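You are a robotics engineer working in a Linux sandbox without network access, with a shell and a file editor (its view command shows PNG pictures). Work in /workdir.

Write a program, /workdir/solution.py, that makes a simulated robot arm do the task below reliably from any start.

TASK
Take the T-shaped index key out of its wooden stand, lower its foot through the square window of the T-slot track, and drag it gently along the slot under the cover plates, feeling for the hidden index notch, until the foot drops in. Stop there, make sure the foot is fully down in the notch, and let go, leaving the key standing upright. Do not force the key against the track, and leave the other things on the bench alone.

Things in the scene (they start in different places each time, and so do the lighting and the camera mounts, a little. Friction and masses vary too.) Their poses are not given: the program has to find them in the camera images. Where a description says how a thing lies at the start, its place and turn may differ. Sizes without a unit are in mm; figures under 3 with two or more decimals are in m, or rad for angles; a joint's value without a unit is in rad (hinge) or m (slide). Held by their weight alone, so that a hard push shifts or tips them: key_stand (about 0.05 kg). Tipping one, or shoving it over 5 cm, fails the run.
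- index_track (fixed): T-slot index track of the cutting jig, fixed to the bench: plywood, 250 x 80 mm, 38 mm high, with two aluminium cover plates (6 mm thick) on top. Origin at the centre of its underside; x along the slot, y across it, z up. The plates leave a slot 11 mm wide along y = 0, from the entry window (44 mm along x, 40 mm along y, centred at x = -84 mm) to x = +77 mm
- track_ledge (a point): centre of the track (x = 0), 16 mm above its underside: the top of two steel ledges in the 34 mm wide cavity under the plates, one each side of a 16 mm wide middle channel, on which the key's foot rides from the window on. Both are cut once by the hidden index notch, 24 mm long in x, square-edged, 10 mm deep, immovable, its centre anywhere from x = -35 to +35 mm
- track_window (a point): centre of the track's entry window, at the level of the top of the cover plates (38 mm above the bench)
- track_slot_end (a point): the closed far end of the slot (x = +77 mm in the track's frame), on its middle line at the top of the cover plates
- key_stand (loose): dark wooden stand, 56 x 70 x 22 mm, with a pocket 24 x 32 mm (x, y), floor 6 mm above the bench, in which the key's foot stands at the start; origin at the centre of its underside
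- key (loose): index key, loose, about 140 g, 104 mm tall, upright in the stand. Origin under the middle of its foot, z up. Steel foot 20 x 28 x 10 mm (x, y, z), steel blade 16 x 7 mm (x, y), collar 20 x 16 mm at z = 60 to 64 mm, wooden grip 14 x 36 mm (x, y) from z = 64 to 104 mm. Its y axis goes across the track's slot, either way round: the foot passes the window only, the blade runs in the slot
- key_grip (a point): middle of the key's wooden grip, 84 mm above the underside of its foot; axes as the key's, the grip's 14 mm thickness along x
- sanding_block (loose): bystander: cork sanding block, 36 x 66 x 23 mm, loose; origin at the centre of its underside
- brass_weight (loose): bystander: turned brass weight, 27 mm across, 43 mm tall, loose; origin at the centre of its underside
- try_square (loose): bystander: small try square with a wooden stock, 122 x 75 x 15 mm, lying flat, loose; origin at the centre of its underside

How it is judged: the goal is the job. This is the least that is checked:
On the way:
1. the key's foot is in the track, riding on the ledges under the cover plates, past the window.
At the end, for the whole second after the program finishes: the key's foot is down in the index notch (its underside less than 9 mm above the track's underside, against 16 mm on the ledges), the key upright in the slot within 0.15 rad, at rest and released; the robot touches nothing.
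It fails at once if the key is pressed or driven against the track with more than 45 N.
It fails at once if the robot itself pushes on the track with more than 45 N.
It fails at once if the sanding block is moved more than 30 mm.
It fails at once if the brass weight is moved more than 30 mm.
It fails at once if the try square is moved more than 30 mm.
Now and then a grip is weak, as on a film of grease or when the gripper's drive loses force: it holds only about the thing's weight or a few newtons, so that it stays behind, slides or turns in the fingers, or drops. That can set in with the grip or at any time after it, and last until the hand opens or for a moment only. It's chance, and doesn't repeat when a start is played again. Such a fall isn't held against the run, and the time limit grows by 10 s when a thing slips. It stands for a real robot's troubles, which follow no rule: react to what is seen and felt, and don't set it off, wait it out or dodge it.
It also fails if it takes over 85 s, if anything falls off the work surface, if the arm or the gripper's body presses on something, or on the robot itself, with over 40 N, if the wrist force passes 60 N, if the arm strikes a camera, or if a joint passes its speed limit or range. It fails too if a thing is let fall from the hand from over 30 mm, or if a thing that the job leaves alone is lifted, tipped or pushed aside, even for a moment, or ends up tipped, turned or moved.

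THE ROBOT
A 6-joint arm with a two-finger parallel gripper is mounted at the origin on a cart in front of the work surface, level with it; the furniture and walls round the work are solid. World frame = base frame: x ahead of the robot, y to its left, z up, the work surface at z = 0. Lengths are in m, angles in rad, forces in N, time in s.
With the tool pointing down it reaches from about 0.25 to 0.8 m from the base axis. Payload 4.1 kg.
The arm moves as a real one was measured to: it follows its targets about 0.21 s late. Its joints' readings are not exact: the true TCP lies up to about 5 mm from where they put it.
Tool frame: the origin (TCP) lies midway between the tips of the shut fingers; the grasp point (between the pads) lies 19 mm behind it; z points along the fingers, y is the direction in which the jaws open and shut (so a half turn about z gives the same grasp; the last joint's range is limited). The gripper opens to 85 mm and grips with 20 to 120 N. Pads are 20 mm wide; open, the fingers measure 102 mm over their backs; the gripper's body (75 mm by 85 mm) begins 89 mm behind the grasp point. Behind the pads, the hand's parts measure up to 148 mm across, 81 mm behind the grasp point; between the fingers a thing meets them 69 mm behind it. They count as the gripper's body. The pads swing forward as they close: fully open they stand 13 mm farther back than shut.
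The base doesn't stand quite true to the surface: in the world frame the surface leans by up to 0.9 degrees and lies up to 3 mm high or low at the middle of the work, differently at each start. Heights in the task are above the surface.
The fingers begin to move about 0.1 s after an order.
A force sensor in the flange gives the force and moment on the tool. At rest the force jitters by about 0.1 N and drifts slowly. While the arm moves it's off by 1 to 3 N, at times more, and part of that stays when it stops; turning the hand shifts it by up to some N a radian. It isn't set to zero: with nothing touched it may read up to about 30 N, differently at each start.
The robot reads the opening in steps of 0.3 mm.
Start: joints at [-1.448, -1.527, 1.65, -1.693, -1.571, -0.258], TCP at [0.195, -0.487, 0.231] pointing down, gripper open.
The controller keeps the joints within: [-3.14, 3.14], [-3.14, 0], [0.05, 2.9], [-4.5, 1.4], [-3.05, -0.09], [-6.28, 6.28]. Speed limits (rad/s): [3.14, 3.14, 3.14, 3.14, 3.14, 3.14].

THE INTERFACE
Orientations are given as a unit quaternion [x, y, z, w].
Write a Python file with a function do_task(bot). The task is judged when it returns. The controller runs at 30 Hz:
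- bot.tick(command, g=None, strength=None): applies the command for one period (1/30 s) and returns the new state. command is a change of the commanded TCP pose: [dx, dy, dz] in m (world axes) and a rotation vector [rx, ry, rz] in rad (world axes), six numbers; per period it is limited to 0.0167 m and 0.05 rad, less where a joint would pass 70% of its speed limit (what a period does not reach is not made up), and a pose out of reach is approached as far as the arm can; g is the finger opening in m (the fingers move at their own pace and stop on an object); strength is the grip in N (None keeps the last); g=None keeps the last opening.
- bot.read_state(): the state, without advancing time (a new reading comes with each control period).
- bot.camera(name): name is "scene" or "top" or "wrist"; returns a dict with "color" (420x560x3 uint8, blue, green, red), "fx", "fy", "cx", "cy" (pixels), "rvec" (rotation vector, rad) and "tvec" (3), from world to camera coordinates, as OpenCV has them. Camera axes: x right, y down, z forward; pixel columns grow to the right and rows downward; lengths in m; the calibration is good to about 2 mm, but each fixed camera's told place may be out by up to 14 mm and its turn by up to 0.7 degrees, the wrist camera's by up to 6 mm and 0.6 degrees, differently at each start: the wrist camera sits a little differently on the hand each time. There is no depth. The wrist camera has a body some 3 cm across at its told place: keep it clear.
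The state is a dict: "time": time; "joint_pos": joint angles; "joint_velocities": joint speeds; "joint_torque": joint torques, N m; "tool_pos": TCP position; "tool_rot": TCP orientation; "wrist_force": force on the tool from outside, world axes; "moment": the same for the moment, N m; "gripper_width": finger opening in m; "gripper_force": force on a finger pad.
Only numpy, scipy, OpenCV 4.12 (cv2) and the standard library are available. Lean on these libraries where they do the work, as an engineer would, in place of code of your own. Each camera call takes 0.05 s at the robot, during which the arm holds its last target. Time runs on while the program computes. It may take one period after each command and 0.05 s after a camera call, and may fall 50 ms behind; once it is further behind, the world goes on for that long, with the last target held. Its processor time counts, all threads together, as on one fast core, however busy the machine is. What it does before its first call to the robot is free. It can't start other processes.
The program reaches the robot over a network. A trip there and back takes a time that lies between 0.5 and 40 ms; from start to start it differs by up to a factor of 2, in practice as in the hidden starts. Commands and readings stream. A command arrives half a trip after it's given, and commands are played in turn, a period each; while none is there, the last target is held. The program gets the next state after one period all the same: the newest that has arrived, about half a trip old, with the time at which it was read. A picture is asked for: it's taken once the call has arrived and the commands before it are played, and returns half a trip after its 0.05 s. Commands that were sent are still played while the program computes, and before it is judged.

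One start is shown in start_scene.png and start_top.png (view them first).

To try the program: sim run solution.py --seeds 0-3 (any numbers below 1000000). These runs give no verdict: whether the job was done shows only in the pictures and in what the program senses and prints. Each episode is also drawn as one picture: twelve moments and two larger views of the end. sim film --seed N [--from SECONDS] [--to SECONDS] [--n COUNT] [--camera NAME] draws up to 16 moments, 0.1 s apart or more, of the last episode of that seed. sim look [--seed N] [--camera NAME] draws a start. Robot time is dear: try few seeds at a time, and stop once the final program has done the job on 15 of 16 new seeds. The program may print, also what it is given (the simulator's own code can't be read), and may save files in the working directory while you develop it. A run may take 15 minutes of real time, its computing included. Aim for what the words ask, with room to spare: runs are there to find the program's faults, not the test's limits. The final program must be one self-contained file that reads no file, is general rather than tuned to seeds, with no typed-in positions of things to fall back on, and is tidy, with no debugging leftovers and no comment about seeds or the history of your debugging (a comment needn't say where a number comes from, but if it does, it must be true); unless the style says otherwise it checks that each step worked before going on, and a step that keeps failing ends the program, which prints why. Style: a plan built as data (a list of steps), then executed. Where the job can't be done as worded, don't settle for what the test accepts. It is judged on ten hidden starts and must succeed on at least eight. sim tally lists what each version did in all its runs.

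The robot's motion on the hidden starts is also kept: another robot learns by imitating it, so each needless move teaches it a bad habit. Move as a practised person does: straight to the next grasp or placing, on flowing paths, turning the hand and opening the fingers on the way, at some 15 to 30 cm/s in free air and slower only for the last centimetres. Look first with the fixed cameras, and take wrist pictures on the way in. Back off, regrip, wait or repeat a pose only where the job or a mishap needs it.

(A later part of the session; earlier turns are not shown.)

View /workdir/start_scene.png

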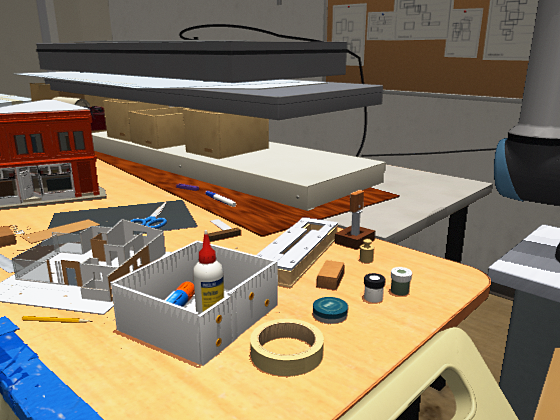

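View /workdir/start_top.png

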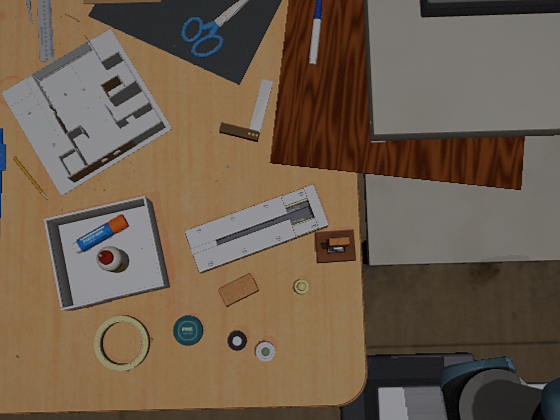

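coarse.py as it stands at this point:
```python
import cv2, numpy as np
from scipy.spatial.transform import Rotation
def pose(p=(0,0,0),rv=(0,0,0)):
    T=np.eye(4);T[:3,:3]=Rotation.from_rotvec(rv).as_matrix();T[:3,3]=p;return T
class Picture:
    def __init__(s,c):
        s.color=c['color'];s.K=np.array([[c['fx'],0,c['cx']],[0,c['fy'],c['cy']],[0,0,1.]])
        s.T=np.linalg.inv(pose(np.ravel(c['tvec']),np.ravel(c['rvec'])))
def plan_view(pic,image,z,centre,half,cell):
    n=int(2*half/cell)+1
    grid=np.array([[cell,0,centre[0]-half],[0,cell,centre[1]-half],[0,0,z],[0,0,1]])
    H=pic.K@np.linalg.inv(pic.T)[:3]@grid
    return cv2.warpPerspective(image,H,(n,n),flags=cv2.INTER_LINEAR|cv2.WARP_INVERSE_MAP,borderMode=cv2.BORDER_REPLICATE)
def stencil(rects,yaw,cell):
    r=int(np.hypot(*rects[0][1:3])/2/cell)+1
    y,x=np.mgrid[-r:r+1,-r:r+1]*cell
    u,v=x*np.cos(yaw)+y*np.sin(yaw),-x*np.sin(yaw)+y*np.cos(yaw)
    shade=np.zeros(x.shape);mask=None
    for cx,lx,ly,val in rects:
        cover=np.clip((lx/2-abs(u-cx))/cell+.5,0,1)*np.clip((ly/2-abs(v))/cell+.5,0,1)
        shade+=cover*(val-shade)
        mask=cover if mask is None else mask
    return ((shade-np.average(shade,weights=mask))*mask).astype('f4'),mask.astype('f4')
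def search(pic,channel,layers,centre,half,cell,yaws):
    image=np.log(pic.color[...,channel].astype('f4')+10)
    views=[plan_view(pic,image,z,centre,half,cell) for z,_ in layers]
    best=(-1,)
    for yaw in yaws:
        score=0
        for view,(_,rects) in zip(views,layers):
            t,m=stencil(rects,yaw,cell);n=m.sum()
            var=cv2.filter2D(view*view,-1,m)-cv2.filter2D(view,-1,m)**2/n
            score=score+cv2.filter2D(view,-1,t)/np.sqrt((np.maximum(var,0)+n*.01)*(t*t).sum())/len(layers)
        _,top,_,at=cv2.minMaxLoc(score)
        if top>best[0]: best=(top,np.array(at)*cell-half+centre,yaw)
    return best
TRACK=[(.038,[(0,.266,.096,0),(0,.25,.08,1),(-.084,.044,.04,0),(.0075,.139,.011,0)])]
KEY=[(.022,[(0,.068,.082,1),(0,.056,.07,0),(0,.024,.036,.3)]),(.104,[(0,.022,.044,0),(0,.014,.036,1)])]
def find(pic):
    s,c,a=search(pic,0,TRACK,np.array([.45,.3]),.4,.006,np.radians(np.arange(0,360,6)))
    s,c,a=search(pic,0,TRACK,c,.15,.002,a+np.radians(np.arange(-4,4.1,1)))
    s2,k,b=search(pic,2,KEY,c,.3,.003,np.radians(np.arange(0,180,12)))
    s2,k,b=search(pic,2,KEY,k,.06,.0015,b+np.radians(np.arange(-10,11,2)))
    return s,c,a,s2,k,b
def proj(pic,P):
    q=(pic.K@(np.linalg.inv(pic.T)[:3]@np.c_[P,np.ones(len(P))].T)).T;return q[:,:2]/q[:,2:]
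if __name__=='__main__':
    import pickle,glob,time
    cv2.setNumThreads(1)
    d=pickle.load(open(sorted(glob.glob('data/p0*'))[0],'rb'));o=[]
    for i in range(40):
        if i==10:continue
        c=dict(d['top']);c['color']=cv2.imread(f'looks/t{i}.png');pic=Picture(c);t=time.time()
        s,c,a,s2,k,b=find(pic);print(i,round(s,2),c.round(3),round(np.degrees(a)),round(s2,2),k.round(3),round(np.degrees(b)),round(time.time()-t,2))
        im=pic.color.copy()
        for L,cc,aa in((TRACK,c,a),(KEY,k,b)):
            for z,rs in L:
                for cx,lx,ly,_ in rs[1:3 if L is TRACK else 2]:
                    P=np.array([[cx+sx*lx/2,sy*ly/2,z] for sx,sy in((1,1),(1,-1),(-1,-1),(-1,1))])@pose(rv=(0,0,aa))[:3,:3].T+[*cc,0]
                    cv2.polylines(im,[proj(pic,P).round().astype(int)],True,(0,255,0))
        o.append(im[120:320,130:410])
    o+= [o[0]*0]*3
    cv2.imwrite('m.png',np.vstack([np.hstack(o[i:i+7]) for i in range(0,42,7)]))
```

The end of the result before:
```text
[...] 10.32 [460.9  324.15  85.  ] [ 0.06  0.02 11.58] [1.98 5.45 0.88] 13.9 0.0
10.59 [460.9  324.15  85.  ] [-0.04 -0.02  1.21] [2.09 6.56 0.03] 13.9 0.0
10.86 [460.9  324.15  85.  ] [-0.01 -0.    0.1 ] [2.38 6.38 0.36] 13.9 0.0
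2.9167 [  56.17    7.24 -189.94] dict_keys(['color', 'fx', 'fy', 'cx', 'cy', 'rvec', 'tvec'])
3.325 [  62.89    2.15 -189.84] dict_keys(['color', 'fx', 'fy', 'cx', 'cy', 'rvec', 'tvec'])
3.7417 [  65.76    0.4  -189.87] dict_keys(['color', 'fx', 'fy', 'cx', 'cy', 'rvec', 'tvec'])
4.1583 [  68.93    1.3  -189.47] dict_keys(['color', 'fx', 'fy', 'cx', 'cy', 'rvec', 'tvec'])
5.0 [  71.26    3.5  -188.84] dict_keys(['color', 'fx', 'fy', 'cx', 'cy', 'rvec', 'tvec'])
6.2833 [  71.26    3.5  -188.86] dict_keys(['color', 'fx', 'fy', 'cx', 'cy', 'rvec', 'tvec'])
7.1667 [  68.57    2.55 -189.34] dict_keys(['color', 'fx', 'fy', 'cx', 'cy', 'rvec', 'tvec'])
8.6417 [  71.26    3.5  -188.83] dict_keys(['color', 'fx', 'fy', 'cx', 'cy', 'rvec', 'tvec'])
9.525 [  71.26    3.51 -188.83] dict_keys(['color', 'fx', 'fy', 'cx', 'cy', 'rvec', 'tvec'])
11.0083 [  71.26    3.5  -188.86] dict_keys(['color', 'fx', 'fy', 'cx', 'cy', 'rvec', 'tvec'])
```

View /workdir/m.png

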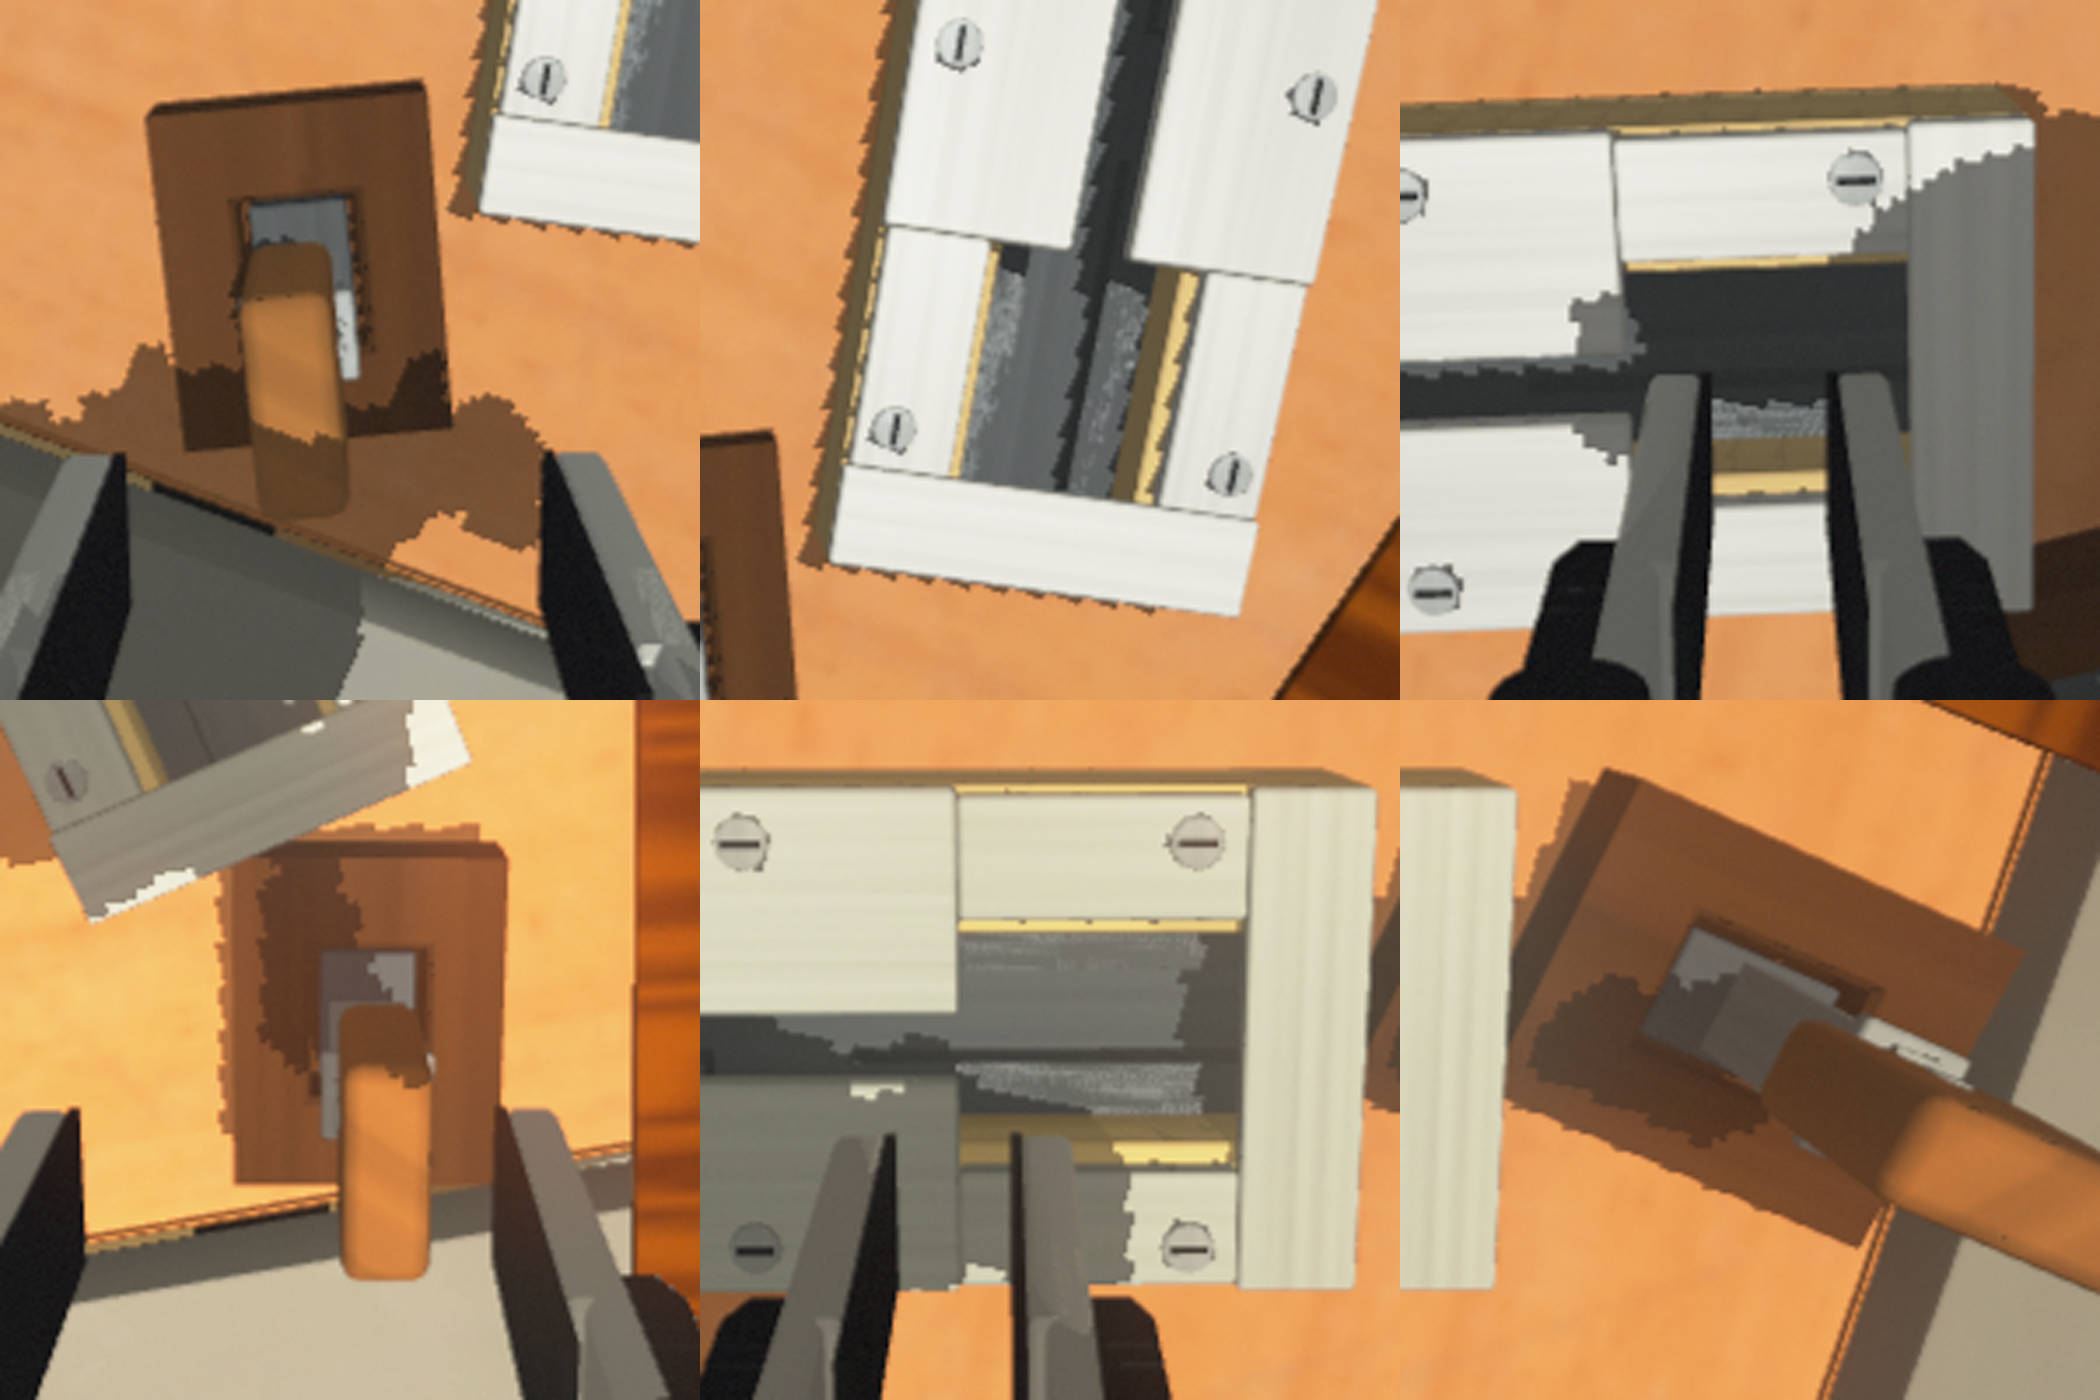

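```bash
cd /workdir; cat > part1.py <<'E'
"""Move the index key from its stand into the T-slot track and feel it into the index notch.

The top camera finds the track and the key roughly. Wrist pictures taken on the way refine them,
together with the wrist camera's own mount and the way the key sits in the fingers. Inside the
track the arm goes by the wrist force. The job itself is the list of steps in build_plan().
Units are m, rad, N and s.
"""
from collections import namedtuple
from itertools import combinations, product

import cv2
import numpy as np
from scipy.interpolate import BSpline
from scipy.linalg import block_diag
from scipy.spatial.transform import Rotation

MM = 0.001
DEG = np.pi / 180
PERIOD = 1 / 30

# The track, in its own frame.
TRACK_TOP = 38 * MM
LEDGE_Z = 16 * MM
WINDOW_X = -84 * MM
NOTCH_RANGE = 35 * MM       # the notch's centre lies within this of x = 0
NOTCH_DEPTH = 10 * MM
NOTCH_PLAY = 2 * MM         # room for the foot on either side of the notch's centre

# The stand and the key.
STAND_TOP = 22 * MM
POCKET_FLOOR = 6 * MM
KEY_HEIGHT = 104 * MM
GRIP_THICKNESS = 14 * MM

# The hand.
OPENING = 50 * MM
PAD_WIDTH = 20 * MM
PAD_LENGTH = 37 * MM
PAD_SETBACK = 3 * MM        # how far the tips stand behind the TCP at OPENING


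class StepFailed(Exception):
    """A step did not have its effect; the message says what was found instead."""


# --------------------------------------------------------------------------- poses

def pose(position=(0, 0, 0), rotvec=(0, 0, 0)):
    matrix = np.eye(4)
    matrix[:3, :3] = Rotation.from_rotvec(rotvec).as_matrix()
    matrix[:3, 3] = position
    return matrix


def upright(x, y, z, yaw=0.0):
    return pose((x, y, z), (0, 0, yaw))


def twist(matrix):
    """Position and rotation vector of a pose."""
    return np.r_[matrix[:3, 3], Rotation.from_matrix(matrix[:3, :3]).as_rotvec()]


def apply(matrix, points):
    return points @ matrix[:3, :3].T + matrix[:3, 3]


def adjoint(matrix):
    """Carries a small motion from a pose's own frame into the frame it is given in."""
    turn = matrix[:3, :3]
    return np.block([[turn, np.cross(matrix[:3, 3], turn.T).T], [np.zeros((3, 3)), turn]])


def unit(vectors):
    return vectors / np.linalg.norm(vectors, axis=-1, keepdims=True)


inv = np.linalg.inv


class Picture:
    def __init__(self, shot):
        self.color = shot["color"].astype(np.float32)
        self.log = cv2.log(self.color + 10)
        self.lens = np.array([[shot["fx"], 0, shot["cx"]], [0, shot["fy"], shot["cy"]], [0, 0, 1]])
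        self.pose = inv(pose(np.ravel(shot["tvec"]), np.ravel(shot["rvec"])))

    def pixels(self, points):
        """Pixel positions of points given in camera coordinates."""
        return points[..., :2] / points[..., 2:] * np.diag(self.lens)[:2] + self.lens[:2, 2]

    def plan_view(self, image, z, centre, half, cell):
        """A square of the level plane at height z, as if seen from straight above."""
        size = int(2 * half / cell) + 1
        grid = np.array([[cell, 0, centre[0] - half], [0, cell, centre[1] - half], [0, 0, z], [0, 0, 1]])
        return cv2.warpPerspective(image, self.lens @ inv(self.pose)[:3] @ grid, (size, size),
                                   flags=cv2.INTER_LINEAR | cv2.WARP_INVERSE_MAP,
                                   borderMode=cv2.BORDER_REPLICATE)


# --------------------------------------------------------------------------- rough search from above

# A pattern is a list of layers: a height, and rectangles (centre x, length x, length y, in mm,
# and brightness) painted over each other. The first rectangle is the surroundings.
TRACK_PATTERN = [(TRACK_TOP, [(0, 266, 96, 0), (0, 250, 80, 1), (-84, 44, 40, 0), (7.5, 139, 11, 0)])]
KEY_PATTERN = [(STAND_TOP, [(0, 68, 82, 1), (0, 56, 70, 0), (0, 24, 36, 0.3)]),
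               (POCKET_FLOOR + KEY_HEIGHT, [(0, 22, 44, 0), (0, 14, 36, 1)])]


def stencil(rectangles, yaw, cell):
    """A layer's zero-mean template at one turn, and the area that it covers."""
    step = cell / MM
    radius = int(np.hypot(*rectangles[0][1:3]) / 2 / step) + 1
    rows, columns = np.mgrid[-radius:radius + 1, -radius:radius + 1] * step
    x = columns * np.cos(yaw) + rows * np.sin(yaw)
    y = rows * np.cos(yaw) - columns * np.sin(yaw)
    covers = [np.clip((length / 2 - abs(x - centre)) / step + 0.5, 0, 1)
              * np.clip((width / 2 - abs(y)) / step + 0.5, 0, 1)
              for centre, length, width, _ in rectangles]
    shade = np.zeros(x.shape)
    for cover, rectangle in zip(covers, rectangles):
        shade += cover * (rectangle[3] - shade)
    shade = (shade - np.average(shade, weights=covers[0])) * covers[0]
    return shade.astype(np.float32), covers[0].astype(np.float32)


def match_pattern(picture, image, pattern, centre, half, cell, yaws, allowed=None):
    """Best normalised correlation of a pattern in a square of the bench: score, place, yaw."""
    views = [picture.plan_view(image, z, centre, half, cell) for z, _ in pattern]
    weight = 1 if allowed is None else picture.plan_view(allowed, pattern[0][0], centre, half, cell)
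    found = []
    for yaw in yaws:
        score = 0
        for view, (_, rectangles) in zip(views, pattern):
            shade, area = stencil(rectangles, yaw, cell)
            spread = cv2.filter2D(view * view, -1, area) - cv2.filter2D(view, -1, area) ** 2 / area.sum()
            spread = np.maximum(spread, 0) + 0.01 * area.sum()
            score = score + cv2.filter2D(view, -1, shade) / np.sqrt(spread * (shade ** 2).sum())
        _, best, _, at = cv2.minMaxLoc(score * weight / len(pattern))
        found.append((best, centre + np.array(at) * cell - half, yaw))
    return max(found, key=lambda match: match[0])


def find_track(picture):
    """The bright cover plates with their dark window and slot, anywhere in the picture."""
    blue = picture.log[..., 0]
    eye, axis = picture.pose[:3, 3], picture.pose[:3, 2]
    middle = (eye - axis * eye[2] / axis[2])[:2]
    half = eye[2] * picture.lens[1, 2] / picture.lens[1, 1]
    _, place, yaw = match_pattern(picture, blue, TRACK_PATTERN, middle, half, 6 * MM, np.arange(0, 360, 8) * DEG)
    score, place, yaw = match_pattern(picture, blue, TRACK_PATTERN, place, 0.15, 2 * MM,
                                      yaw + np.arange(-5, 6) * DEG)
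    if score < 0.55:
        raise StepFailed("the track is not to be seen in the top picture")
    return upright(*place, 0, yaw)


def find_stand(picture, track):
    """The dark brown stand with the key's light grip above it, somewhere round the track."""
    red = picture.log[..., 2]
    brown = cv2.blur((red - picture.log[..., 1] > 0.15).astype(np.float32), (25, 25))
    _, place, yaw = match_pattern(picture, red, KEY_PATTERN, track[:2, 3], 0.3, 3 * MM,
                                  np.arange(0, 180, 12) * DEG, np.minimum(brown / 0.7, 1))
    score, place, yaw = match_pattern(picture, red, KEY_PATTERN, place, 0.06, 1.5 * MM,
                                      yaw + np.arange(-10, 11, 2) * DEG)
    if score < 0.3:
        raise StepFailed("the key and its stand are not to be seen in the top picture")
    return upright(*place, 0, yaw)


# --------------------------------------------------------------------------- shapes

class Shape:
    """A thing's solid boxes, which hide what is behind them, and sample points on its edges.

    Boxes and lines are given in mm. Contrast is +1 where the thing is brighter than what lies
    beyond its edge, -1 where it is darker and 0 where it may be either.
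    """

    SPACING = 4

    def __init__(self, solids=(), outlined=(), lines=()):
        self.boxes = np.array([*solids, *(box for box, _, _ in outlined)], float).reshape(-1, 3, 2) * MM
        rows = []
        for start, end, outward, contrast in lines:
            rows += self.samples(start, end, outward, np.zeros(3), np.zeros(3), 0, contrast)
        for box, rounding, contrast in outlined:
            core = np.array(box, float) + [rounding, -rounding]
            for (a, b), (i, j) in product(combinations(range(3), 2), product((0, 1), repeat=2)):
                ends = core.copy()
                ends[a], ends[b] = core[a, i], core[b, j]
                face_a, face_b = np.eye(3)[a] * (2 * i - 1), np.eye(3)[b] * (2 * j - 1)
                rows += self.samples(*ends.T, face_a + face_b, face_a, face_b, rounding, contrast)
        (self.points, self.along, self.outward, self.face_a, self.face_b,
         self.rounding, self.contrast) = map(np.array, zip(*rows))

    def samples(self, start, end, outward, face_a, face_b, rounding, contrast):
        run = np.subtract(end, start)
        count = max(1, round(np.linalg.norm(run) / self.SPACING))
        return [((start + run * (i + 0.5) / count) * MM, unit(run), outward, face_a, face_b, rounding * MM, contrast)
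                for i in range(count)]

    def outline(self, eye):
        """Points, edge directions, outward directions and contrasts of the outline seen from eye."""
        sight = eye - self.points
        keep = np.sum(sight * self.face_a, 1) * np.sum(sight * self.face_b, 1) <= 0
        normal = unit(np.cross(sight[keep], self.along[keep]))
        normal *= np.sign(np.sum(normal * self.outward[keep], 1))[:, None]
        return self.points[keep] + normal * self.rounding[keep, None], self.along[keep], normal, self.contrast[keep]

    def hides(self, eye, points):
        """Which points lie behind the thing as seen from eye."""
        crossings = (self.boxes[None] - eye[:, None]) / (points - eye + 1e-12)[:, None, :, None]
        enter = np.minimum(crossings[..., 0], crossings[..., 1]).max(2)
        leave = np.maximum(crossings[..., 0], crossings[..., 1]).min(2)
        return np.any((enter < leave) & (enter > 0) & (enter < 0.98), 1)


def track_shape():
    top, lines, plates = 38, [], [((-125, -106), (-40, 40), (0, 38)), ((77, 125), (-40, 40), (0, 38))]
    for side in (-1, 1):
        lines += [((-61, 40 * side, top), (124, 40 * side, top), (0, side, 0), 1),
                  ((-124, 40 * side, top), (-107, 40 * side, top), (0, side, 0), 1),
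                  ((-61, 5.5 * side, top), (76, 5.5 * side, top), (0, -side, 0), 1),
                  ((-62, 7 * side, top), (-62, 17 * side, top), (-1, 0, 0), 1)]
        plates += [((-62, 77), sorted((5.5 * side, 40 * side)), (32, 38)),
                   ((-106, 77), sorted((20 * side, 40 * side)), (0, 38))]
    lines += [((-125, -39, top), (-125, 39, top), (-1, 0, 0), 1),
              ((-106, -16, top), (-106, 16, top), (1, 0, 0), 1),
              ((125, -39, top), (125, 39, top), (1, 0, 0), 1),
              ((77, -4, top), (77, 4, top), (-1, 0, 0), 1)]
    return Shape(solids=plates, lines=lines)


def hand_shape(opening):
    """The fingers, and the outlines of their black pads, in the tool frame."""
    gap, half, tip = opening / 2 / MM, PAD_WIDTH / 2 / MM, -PAD_SETBACK / MM
    root, solids, lines = tip - PAD_LENGTH / MM, [], []
    for side in (-1, 1):
        y = gap * side
        solids += [((-half - 1, half + 1), sorted((y, y + 9 * side)), (root, 2)),
                   ((-20, 20), sorted((y + side, 75 * side)), (-100, root + 4))]
        lines += [((half - 1, y, tip), (1 - half, y, tip), (0, 0, 1), -1),
                  ((-half, y, tip - 1), (-half, y, root + 5), (-1, 0, 0), -1),
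                  ((half, y, tip - 1), (half, y, root + 5), (1, 0, 0), -1)]
    return Shape(solids=solids, lines=lines)


TRACK_SHAPE = track_shape()
STAND_SHAPE = Shape(solids=[((-28, -12), (-35, 35), (0, 22)), ((12, 28), (-35, 35), (0, 22)),
                            ((-28, 28), (-35, -16), (0, 22)), ((-28, 28), (16, 35), (0, 22))],
                    lines=[((28 * side, -34, 22), (28 * side, 34, 22), (side, 0, 0), 0) for side in (-1, 1)]
                    + [((-27, 35 * side, 22), (27, 35 * side, 22), (0, side, 0), 0) for side in (-1, 1)])
KEY_SHAPE = Shape(solids=[((-8, 8), (-3.5, 3.5), (10, 60)), ((-10, 10), (-8, 8), (60, 64))],
                  outlined=[(((-10, 10), (-14, 14), (0, 10)), 0, 0),
                            (((-7, 7), (-18, 18), (64, 104)), 3, 0)])
E
cat > t1.py <<'E'
exec(open('part1.py').read())
import pickle,glob,time
d=pickle.load(open(sorted(glob.glob('data/p0*'))[0],'rb'));o=[]
cv2.setNumThreads(1)
_m=match_pattern
def match_pattern(*a):
    r=_m(*a);print(round(r[0],2),end=' ');return r
for i in range(40):
    if i==10:continue
    c=dict(d['top']);c['color']=cv2.imread(f'looks/t{i}.png');pic=Picture(c);t=time.time()
    T=find_track(pic);S=find_stand(pic,T);print(i,S[:2,3].round(3),round(twist(S)[5]/DEG),round(time.time()-t,2))
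    im=c['color'].copy()
    for sh,B in((STAND_SHAPE,S),(KEY_SHAPE,S@upright(0,0,.006))):
        X=inv(pic.pose)@B
        for u in pic.pixels(apply(X,sh.outline(inv(X)[:3,3])[0])): im[int(u[1]+.5),int(u[0]+.5)]=(0,255,0)
    o.append(cv2.resize(im[150:290,250:390],None,fx=2,fy=2))
o+= [o[0]*0]*3
cv2.imwrite('m.png',np.vstack([np.hstack(o[i:i+7]) for i in range(0,42,7)]))
E
python3 t1.py
```

View /workdir/m.png

```text
0.81 0.88 0.66 0.65 0 [0.386 0.237] 28 0.59
0.83 0.86 0.61 0.62 1 [0.481 0.243] 170 0.62
0.69 0.81 0.58 0.57 2 [0.455 0.264] 166 0.53
0.72 0.81 0.54 0.56 3 [0.422 0.23 ] 12 0.45
0.81 0.84 0.45 0.47 4 [0.452 0.242] 18 0.45
0.82 0.79 0.56 0.56 5 [0.372 0.256] 162 0.45
0.66 0.85 0.55 0.55 6 [0.391 0.28 ] 22 0.48
0.73 0.87 0.43 0.42 7 [0.566 0.263] 86 0.63
0.72 0.83 0.43 0.45 8 [0.442 0.243] 168 0.63
0.68 0.84 0.44 0.44 9 [0.459 0.216] 168 0.62
0.81 0.91 0.52 0.49 11 [0.454 0.226] 24 0.62
0.72 0.73 0.56 0.56 12 [0.349 0.266] 8 0.61
0.87 0.92 0.59 0.6 13 [0.403 0.218] 168 0.59
0.78 0.84 0.54 0.55 14 [0.379 0.225] 20 0.59
0.78 0.87 0.56 0.56 15 [0.395 0.23 ] -2 0.61
0.78 0.8 0.55 0.55 16 [0.347 0.276] 10 0.61
0.9 0.92 0.51 0.53 17 [0.461 0.234] -2 0.6
0.69 0.84 0.69 0.63 18 [0.365 0.241] -2 0.59
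0.84 0.81 0.61 0.62 19 [0.357 0.263] 18 0.6
0.68 0.81 0.61 0.63 20 [0.46  0.253] -4 0.5
0.68 0.79 0.46 0.45 21 [0.437 0.239] -2 0.43
0.82 0.82 0.58 0.56 22 [0.429 0.233] 4 0.43
0.84 0.87 0.66 0.64 23 [0.394 0.264] 8 0.52
0.77 0.83 0.54 0.59 24 [0.378 0.254] -6 0.45
0.89 0.88 0.42 0.42 25 [0.392 0.544] 98 0.45
0.81 0.81 0.61 0.62 26 [0.395 0.235] 22 0.43
0.77 0.79 0.55 0.56 27 [0.365 0.265] 4 0.42
0.84 0.86 0.6 0.58 28 [0.374 0.255] 2 0.42
0.87 0.87 0.67 0.68 29 [0.374 0.253] 154 0.46
0.69 0.78 0.57 0.57 30 [0.405 0.244] 162 0.46
0.75 0.81 0.42 0.42 31 [0.552 0.251] 84 0.53
0.71 0.78 0.43 0.43 32 [0.546 0.252] 84 0.49
0.75 0.82 0.61 0.61 33 [0.331 0.256] 0 0.44
0.75 0.89 0.66 0.67 34 [0.418 0.24 ] 158 0.44
0.8 0.89 0.66 0.66 35 [0.376 0.261] -4 0.44
0.73 0.86 0.5 0.48 36 [0.409 0.214] 168 0.48
0.75 0.83 0.47 0.47 37 [0.402 0.222] 162 0.43
0.78 0.88 0.56 0.55 38 [0.358 0.244] 168 0.43
0.69 0.83 0.7 0.71 39 [0.407 0.237] 156 0.43
```

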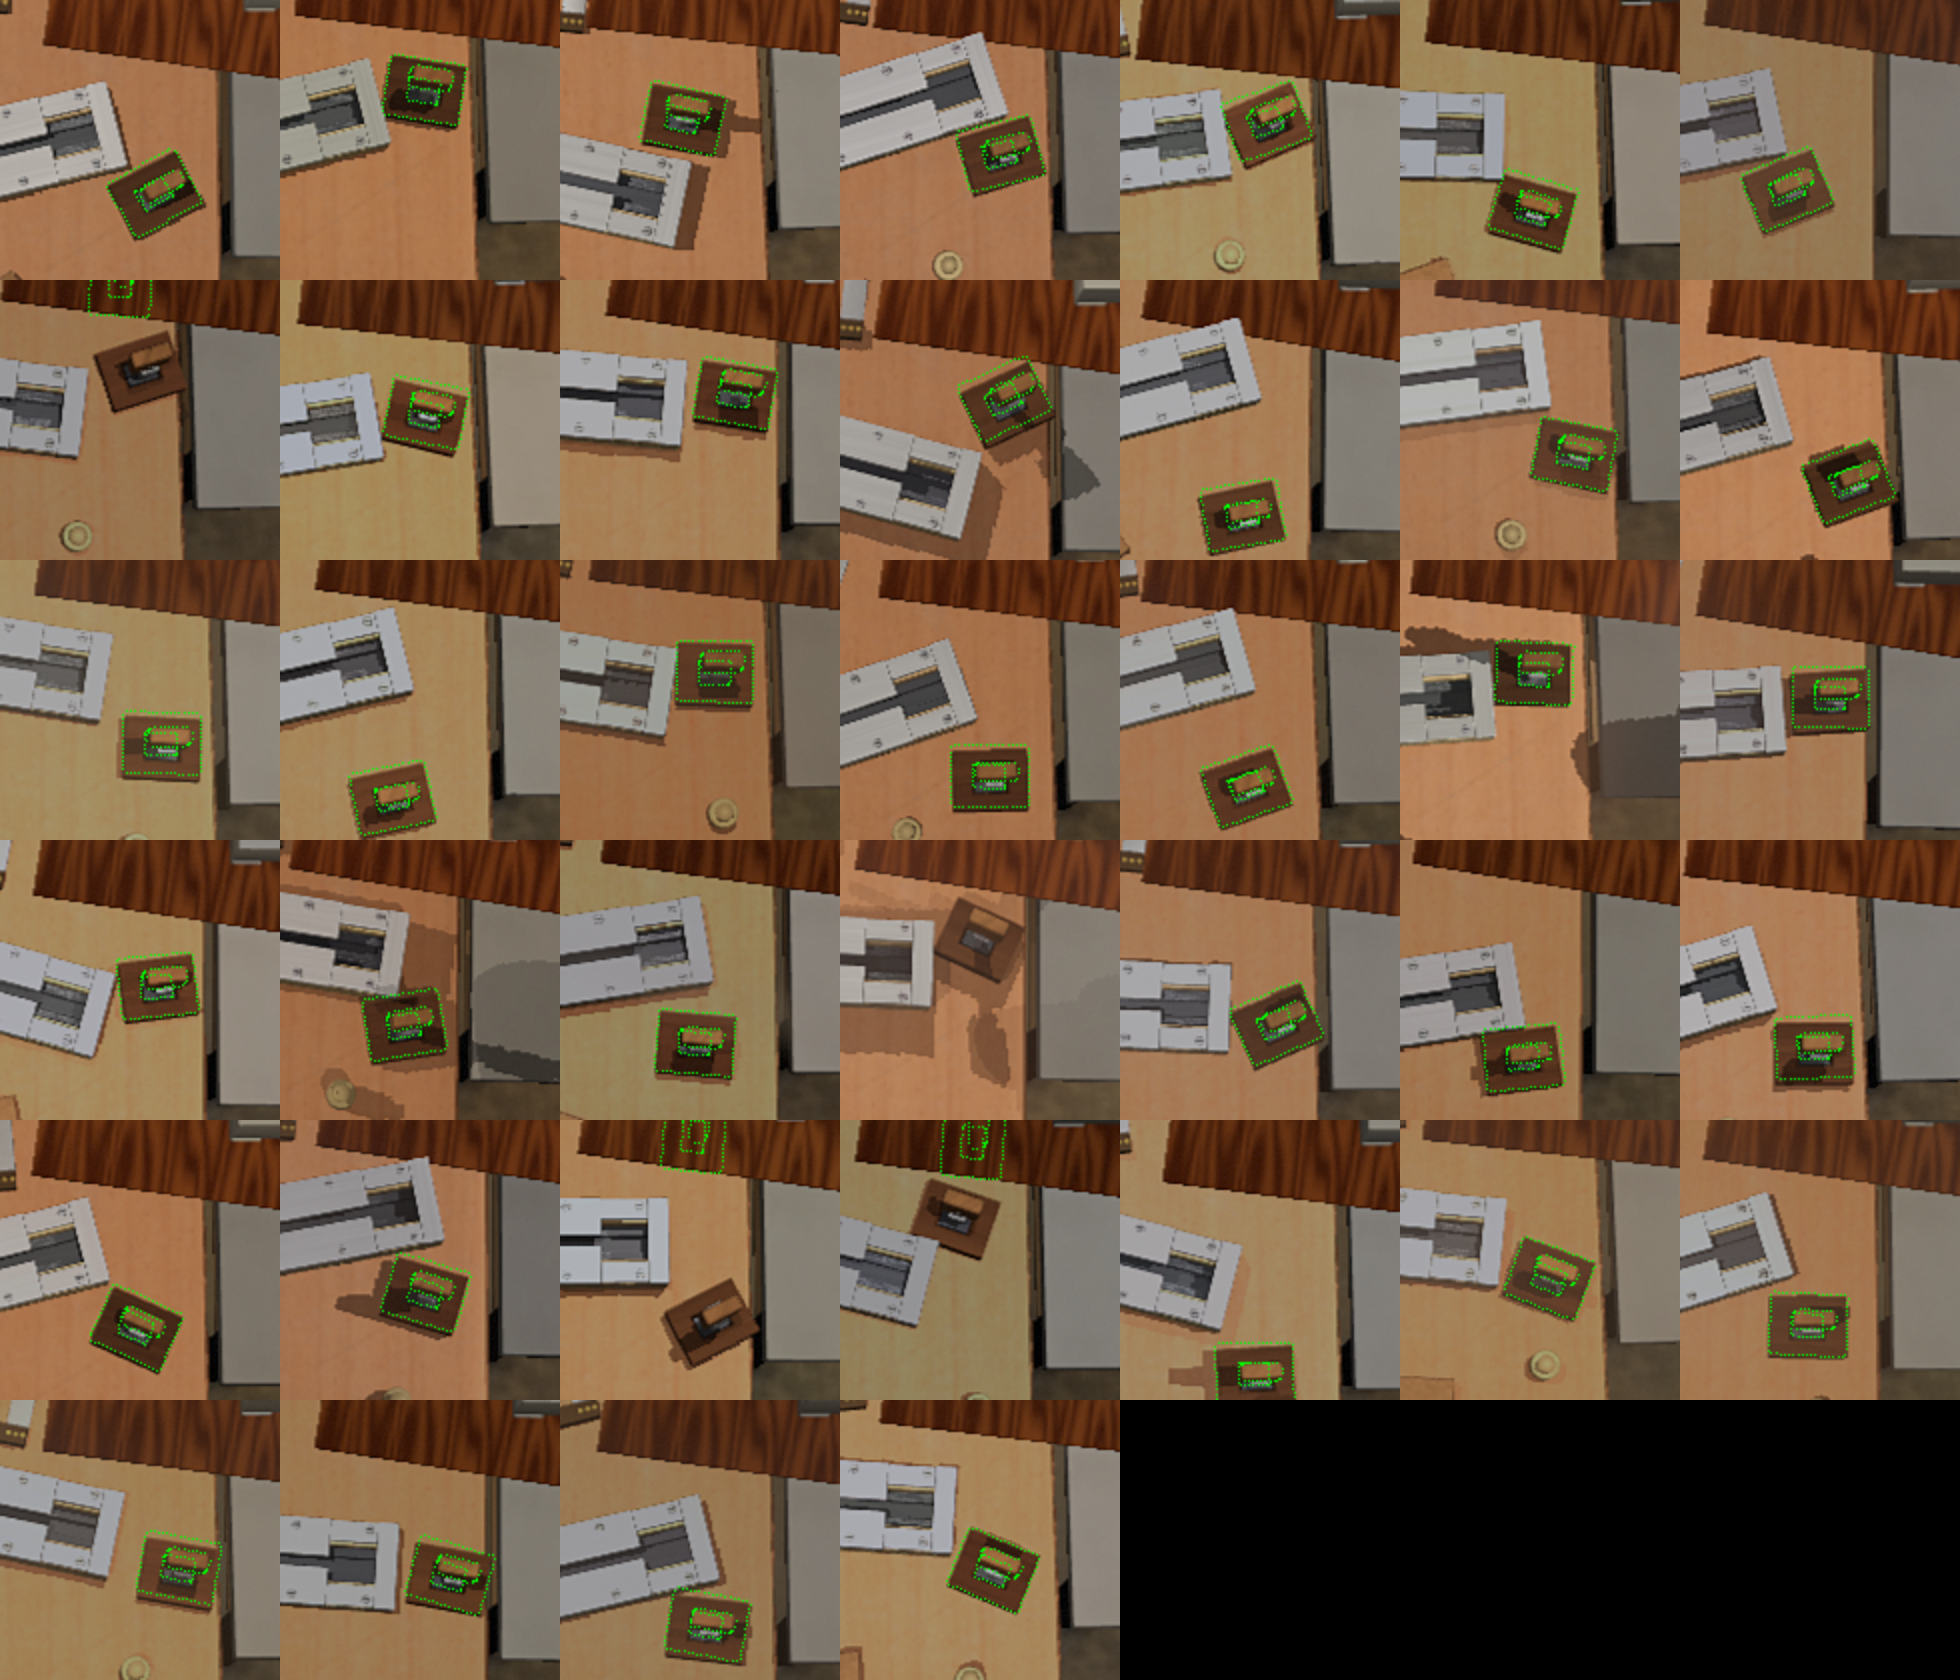

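```bash
cd /workdir; python3 - <<'E'
s=open('part1.py').read()
a=s.index('# A pattern is a list');b=s.index('# --------------------------------------------------------------------------- shapes')
s=s[:a]+'''# A pattern is a list of layers. Each has a height, a mix of the log colours (blue, green, red)
# and rectangles painted over each other, the surroundings first: centre x, length x, length y
# (in mm) and the value expected there, or None for any.
TRACK_PATTERN = [
    (TRACK_TOP, (1, 0, 0), [(0, 266, 96, 0), (0, 250, 80, 1), (-84, 44, 40, 0), (7.5, 139, 11, 0)])]
KEY_PATTERN = [
    (STAND_TOP, (0, 1, 0), [(0, 68, 82, 1), (0, 56, 70, 0), (0, 44, 50, None)]),       # dark stand
    (STAND_TOP + 10 * MM, (1, 0, -1), [(0, 48, 56, 0), (0, 22, 28, None), (0, 16, 20, 1)]),   # grey steel
    (POCKET_FLOOR + KEY_HEIGHT, (0, 0, 1), [(0, 22, 44, 0), (0, 14, 36, 1)])]          # light grip


def stencil(rectangles, yaw, cell):
    """A layer's zero-mean template at one turn, and the area that it covers."""
    step = cell / MM
    radius = int(np.hypot(*rectangles[0][1:3]) / 2 / step) + 1
    rows, columns = np.mgrid[-radius:radius + 1, -radius:radius + 1].astype(np.float32) * step
    x = columns * np.cos(yaw) + rows * np.sin(yaw)
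    y = rows * np.cos(yaw) - columns * np.sin(yaw)
    shade, area = np.zeros((2, *x.shape), np.float32)
    for centre, length, width, value in rectangles:
        cover = (np.clip((length / 2 - abs(x - centre)) / step + 0.5, 0, 1)
                 * np.clip((width / 2 - abs(y)) / step + 0.5, 0, 1))
        area += cover * ((value is not None) - area)
        shade += cover * ((value or 0) - shade)
    return shade - area * shade.sum() / area.sum(), area


def match_pattern(picture, pattern, centre, half, cell, yaws):
    """Best normalised correlation of a pattern in a square of the bench: score, place, yaw."""
    views = [picture.plan_view(picture.log @ np.float32(mix), z, centre, half, cell) for z, mix, _ in pattern]
    found = []
    for yaw in yaws:
        score = 0
        for view, (_, _, rectangles) in zip(views, pattern):
            shade, area = stencil(rectangles, yaw, cell)
            spread = cv2.filter2D(view * view, -1, area) - cv2.filter2D(view, -1, area) ** 2 / area.sum()
            spread = np.maximum(spread, 0) + 0.01 * area.sum()
            score = score + cv2.filter2D(view, -1, shade) / np.sqrt(spread * (shade ** 2).sum())
        _, best, _, at = cv2.minMaxLoc(score / len(pattern))
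        found.append((best, centre + np.array(at) * cell - half, yaw))
    return max(found, key=lambda match: match[0])


def find_track(picture):
    """The bright cover plates with their dark window and slot, anywhere in the picture."""
    eye, axis = picture.pose[:3, 3], picture.pose[:3, 2]
    middle = (eye - axis * eye[2] / axis[2])[:2]
    half = eye[2] * picture.lens[1, 2] / picture.lens[1, 1]
    _, place, yaw = match_pattern(picture, TRACK_PATTERN, middle, half, 6 * MM, np.arange(0, 360, 8) * DEG)
    score, place, yaw = match_pattern(picture, TRACK_PATTERN, place, 0.15, 2 * MM, yaw + np.arange(-5, 6) * DEG)
    if score < 0.55:
        raise StepFailed("the track is not to be seen in the top picture")
    return upright(*place, 0, yaw)


def find_stand(picture, track):
    """The stand with the key in it, somewhere round the track."""
    _, place, yaw = match_pattern(picture, KEY_PATTERN, track[:2, 3], 0.27, 3 * MM, np.arange(0, 180, 12) * DEG)
    score, place, yaw = match_pattern(picture, KEY_PATTERN, place, 0.06, 1.5 * MM, yaw + np.arange(-10, 11, 2) * DEG)
    if score < 0.4:
        raise StepFailed("the key and its stand are not to be seen in the top picture")
    return upright(*place, 0, yaw)


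'''+s[b:]
open('part1.py','w').write(s)
t=open('t1.py').read()
t=t.replace("    im=c['color'].copy()","""    im=c['color'].copy()
    u=pic.pixels(apply(inv(pic.pose),S[:3,3])).astype(int);c2=dict(c);c2['color']=im.copy();c2['color'][u[1]-25:u[1]+20,u[0]-22:u[0]+25]=im[300:310,200:210].mean((0,1))
    print('    runner-up',round(_m(Picture(c2),KEY_PATTERN,T[:2,3],.27,.003,np.arange(0,180,12)*DEG)[0],2))""")
open('t1.py','w').write(t)
E
python3 t1.py | paste - -
```

```text
0.81 0.88 0.56 0.55 0 [0.383 0.237] 26 0.75	    runner-up 0.44
0.83 0.86 0.62 0.63 1 [0.48  0.243] 170 0.67	    runner-up 0.36
0.69 0.81 0.6 0.58 2 [0.454 0.264] 168 0.72	    runner-up 0.42
0.72 0.81 0.54 0.57 3 [0.419 0.23 ] 16 0.76	    runner-up 0.45
0.81 0.84 0.51 0.5 4 [0.446 0.241] 22 0.71	    runner-up 0.47
0.82 0.79 0.55 0.55 5 [0.366 0.258] 164 0.64	    runner-up 0.42
0.66 0.85 0.53 0.53 6 [0.386 0.278] 20 0.73	    runner-up 0.36
0.73 0.87 0.5 0.52 7 [0.479 0.248] 18 0.73	    runner-up 0.47
0.72 0.83 0.53 0.52 8 [0.436 0.246] 166 0.74	    runner-up 0.35
0.68 0.84 0.5 0.49 9 [0.455 0.217] 170 0.69	    runner-up 0.36
0.81 0.91 0.41 0.41 11 [0.445 0.224] 24 0.78	    runner-up 0.39
0.72 0.73 0.55 0.54 12 [0.345 0.268] 12 0.65	    runner-up 0.37
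0.87 0.92 0.58 0.59 13 [0.402 0.218] 168 0.57	    runner-up 0.44
0.78 0.84 0.46 0.44 14 [0.373 0.223] 20 0.57	    runner-up 0.37
0.78 0.87 0.52 0.52 15 [0.388 0.23 ] -4 0.57	    runner-up 0.42
0.78 0.8 0.58 0.56 16 [0.342 0.276] 10 0.56	    runner-up 0.45
0.9 0.92 0.56 0.55 17 [0.459 0.234] -4 0.55	    runner-up 0.38
0.69 0.84 0.58 0.55 18 [0.359 0.243] 2 0.57	    runner-up 0.37
0.84 0.81 0.55 0.57 19 [0.353 0.263] 18 0.62	    runner-up 0.39
0.68 0.81 0.64 0.62 20 [0.458 0.254] -2 0.59	    runner-up 0.4
0.68 0.79 0.48 0.49 21 [0.431 0.24 ] 2 0.57	    runner-up 0.38
0.82 0.82 0.53 0.55 22 [0.426 0.233] 6 0.61	    runner-up 0.37
0.84 0.87 0.57 0.56 23 [0.391 0.264] 8 0.63	    runner-up 0.39
0.77 0.83 0.57 0.58 24 [0.376 0.254] 174 0.59	    runner-up 0.47
0.89 0.88 0.52 0.52 25 [0.473 0.248] 154 0.59	    runner-up 0.43
0.81 0.81 0.53 0.51 26 [0.391 0.235] 24 0.73	    runner-up 0.36
0.77 0.79 0.53 0.55 27 [0.362 0.268] 6 0.8	    runner-up 0.34
0.84 0.86 0.54 0.51 28 [0.366 0.255] -2 0.75	    runner-up 0.36
0.87 0.87 0.64 0.62 29 [0.371 0.255] 154 0.56	    runner-up 0.38
0.69 0.78 0.54 0.54 30 [0.401 0.247] 162 0.61	    runner-up 0.41
0.75 0.81 0.42 0.38 	
Traceback (most recent call last):
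  File "/workdir/t1.py", line 11, in <module>
    T=find_track(pic);S=find_stand(pic,T);print(i,S[:2,3].round(3),round(twist(S)[5]/DEG),round(time.time()-t,2))
                        ~~~~~~~~~~^^^^^^^
  File "<string>", line 163, in find_stand
StepFailed: the key and its stand are not to be seen in the top picture
```

```bash
cd /workdir; python3 -c "
import cv2,numpy as np
o=[]
for i in (4,7,11,25,31,32,36):
    im=cv2.imread(f'looks/t{i}.png')[130:270,260:400];L=np.log(im+10.)
    g=lambda a,lo,hi:cv2.cvtColor((np.clip((a-lo)/(hi-lo),0,1)*255).astype('u1'),cv2.COLOR_GRAY2BGR)
    o.append(cv2.resize(np.vstack([im,g(L[...,1],2.8,5.5),g(L[...,2],2.8,5.5),g(L[...,0]-L[...,2],-1.6,.2),g(L[...,1]-L[...,2],-.9,.1)]),None,fx=2,fy=2,interpolation=0))
cv2.imwrite('m.png',np.hstack(o))"
```

View /workdir/m.png

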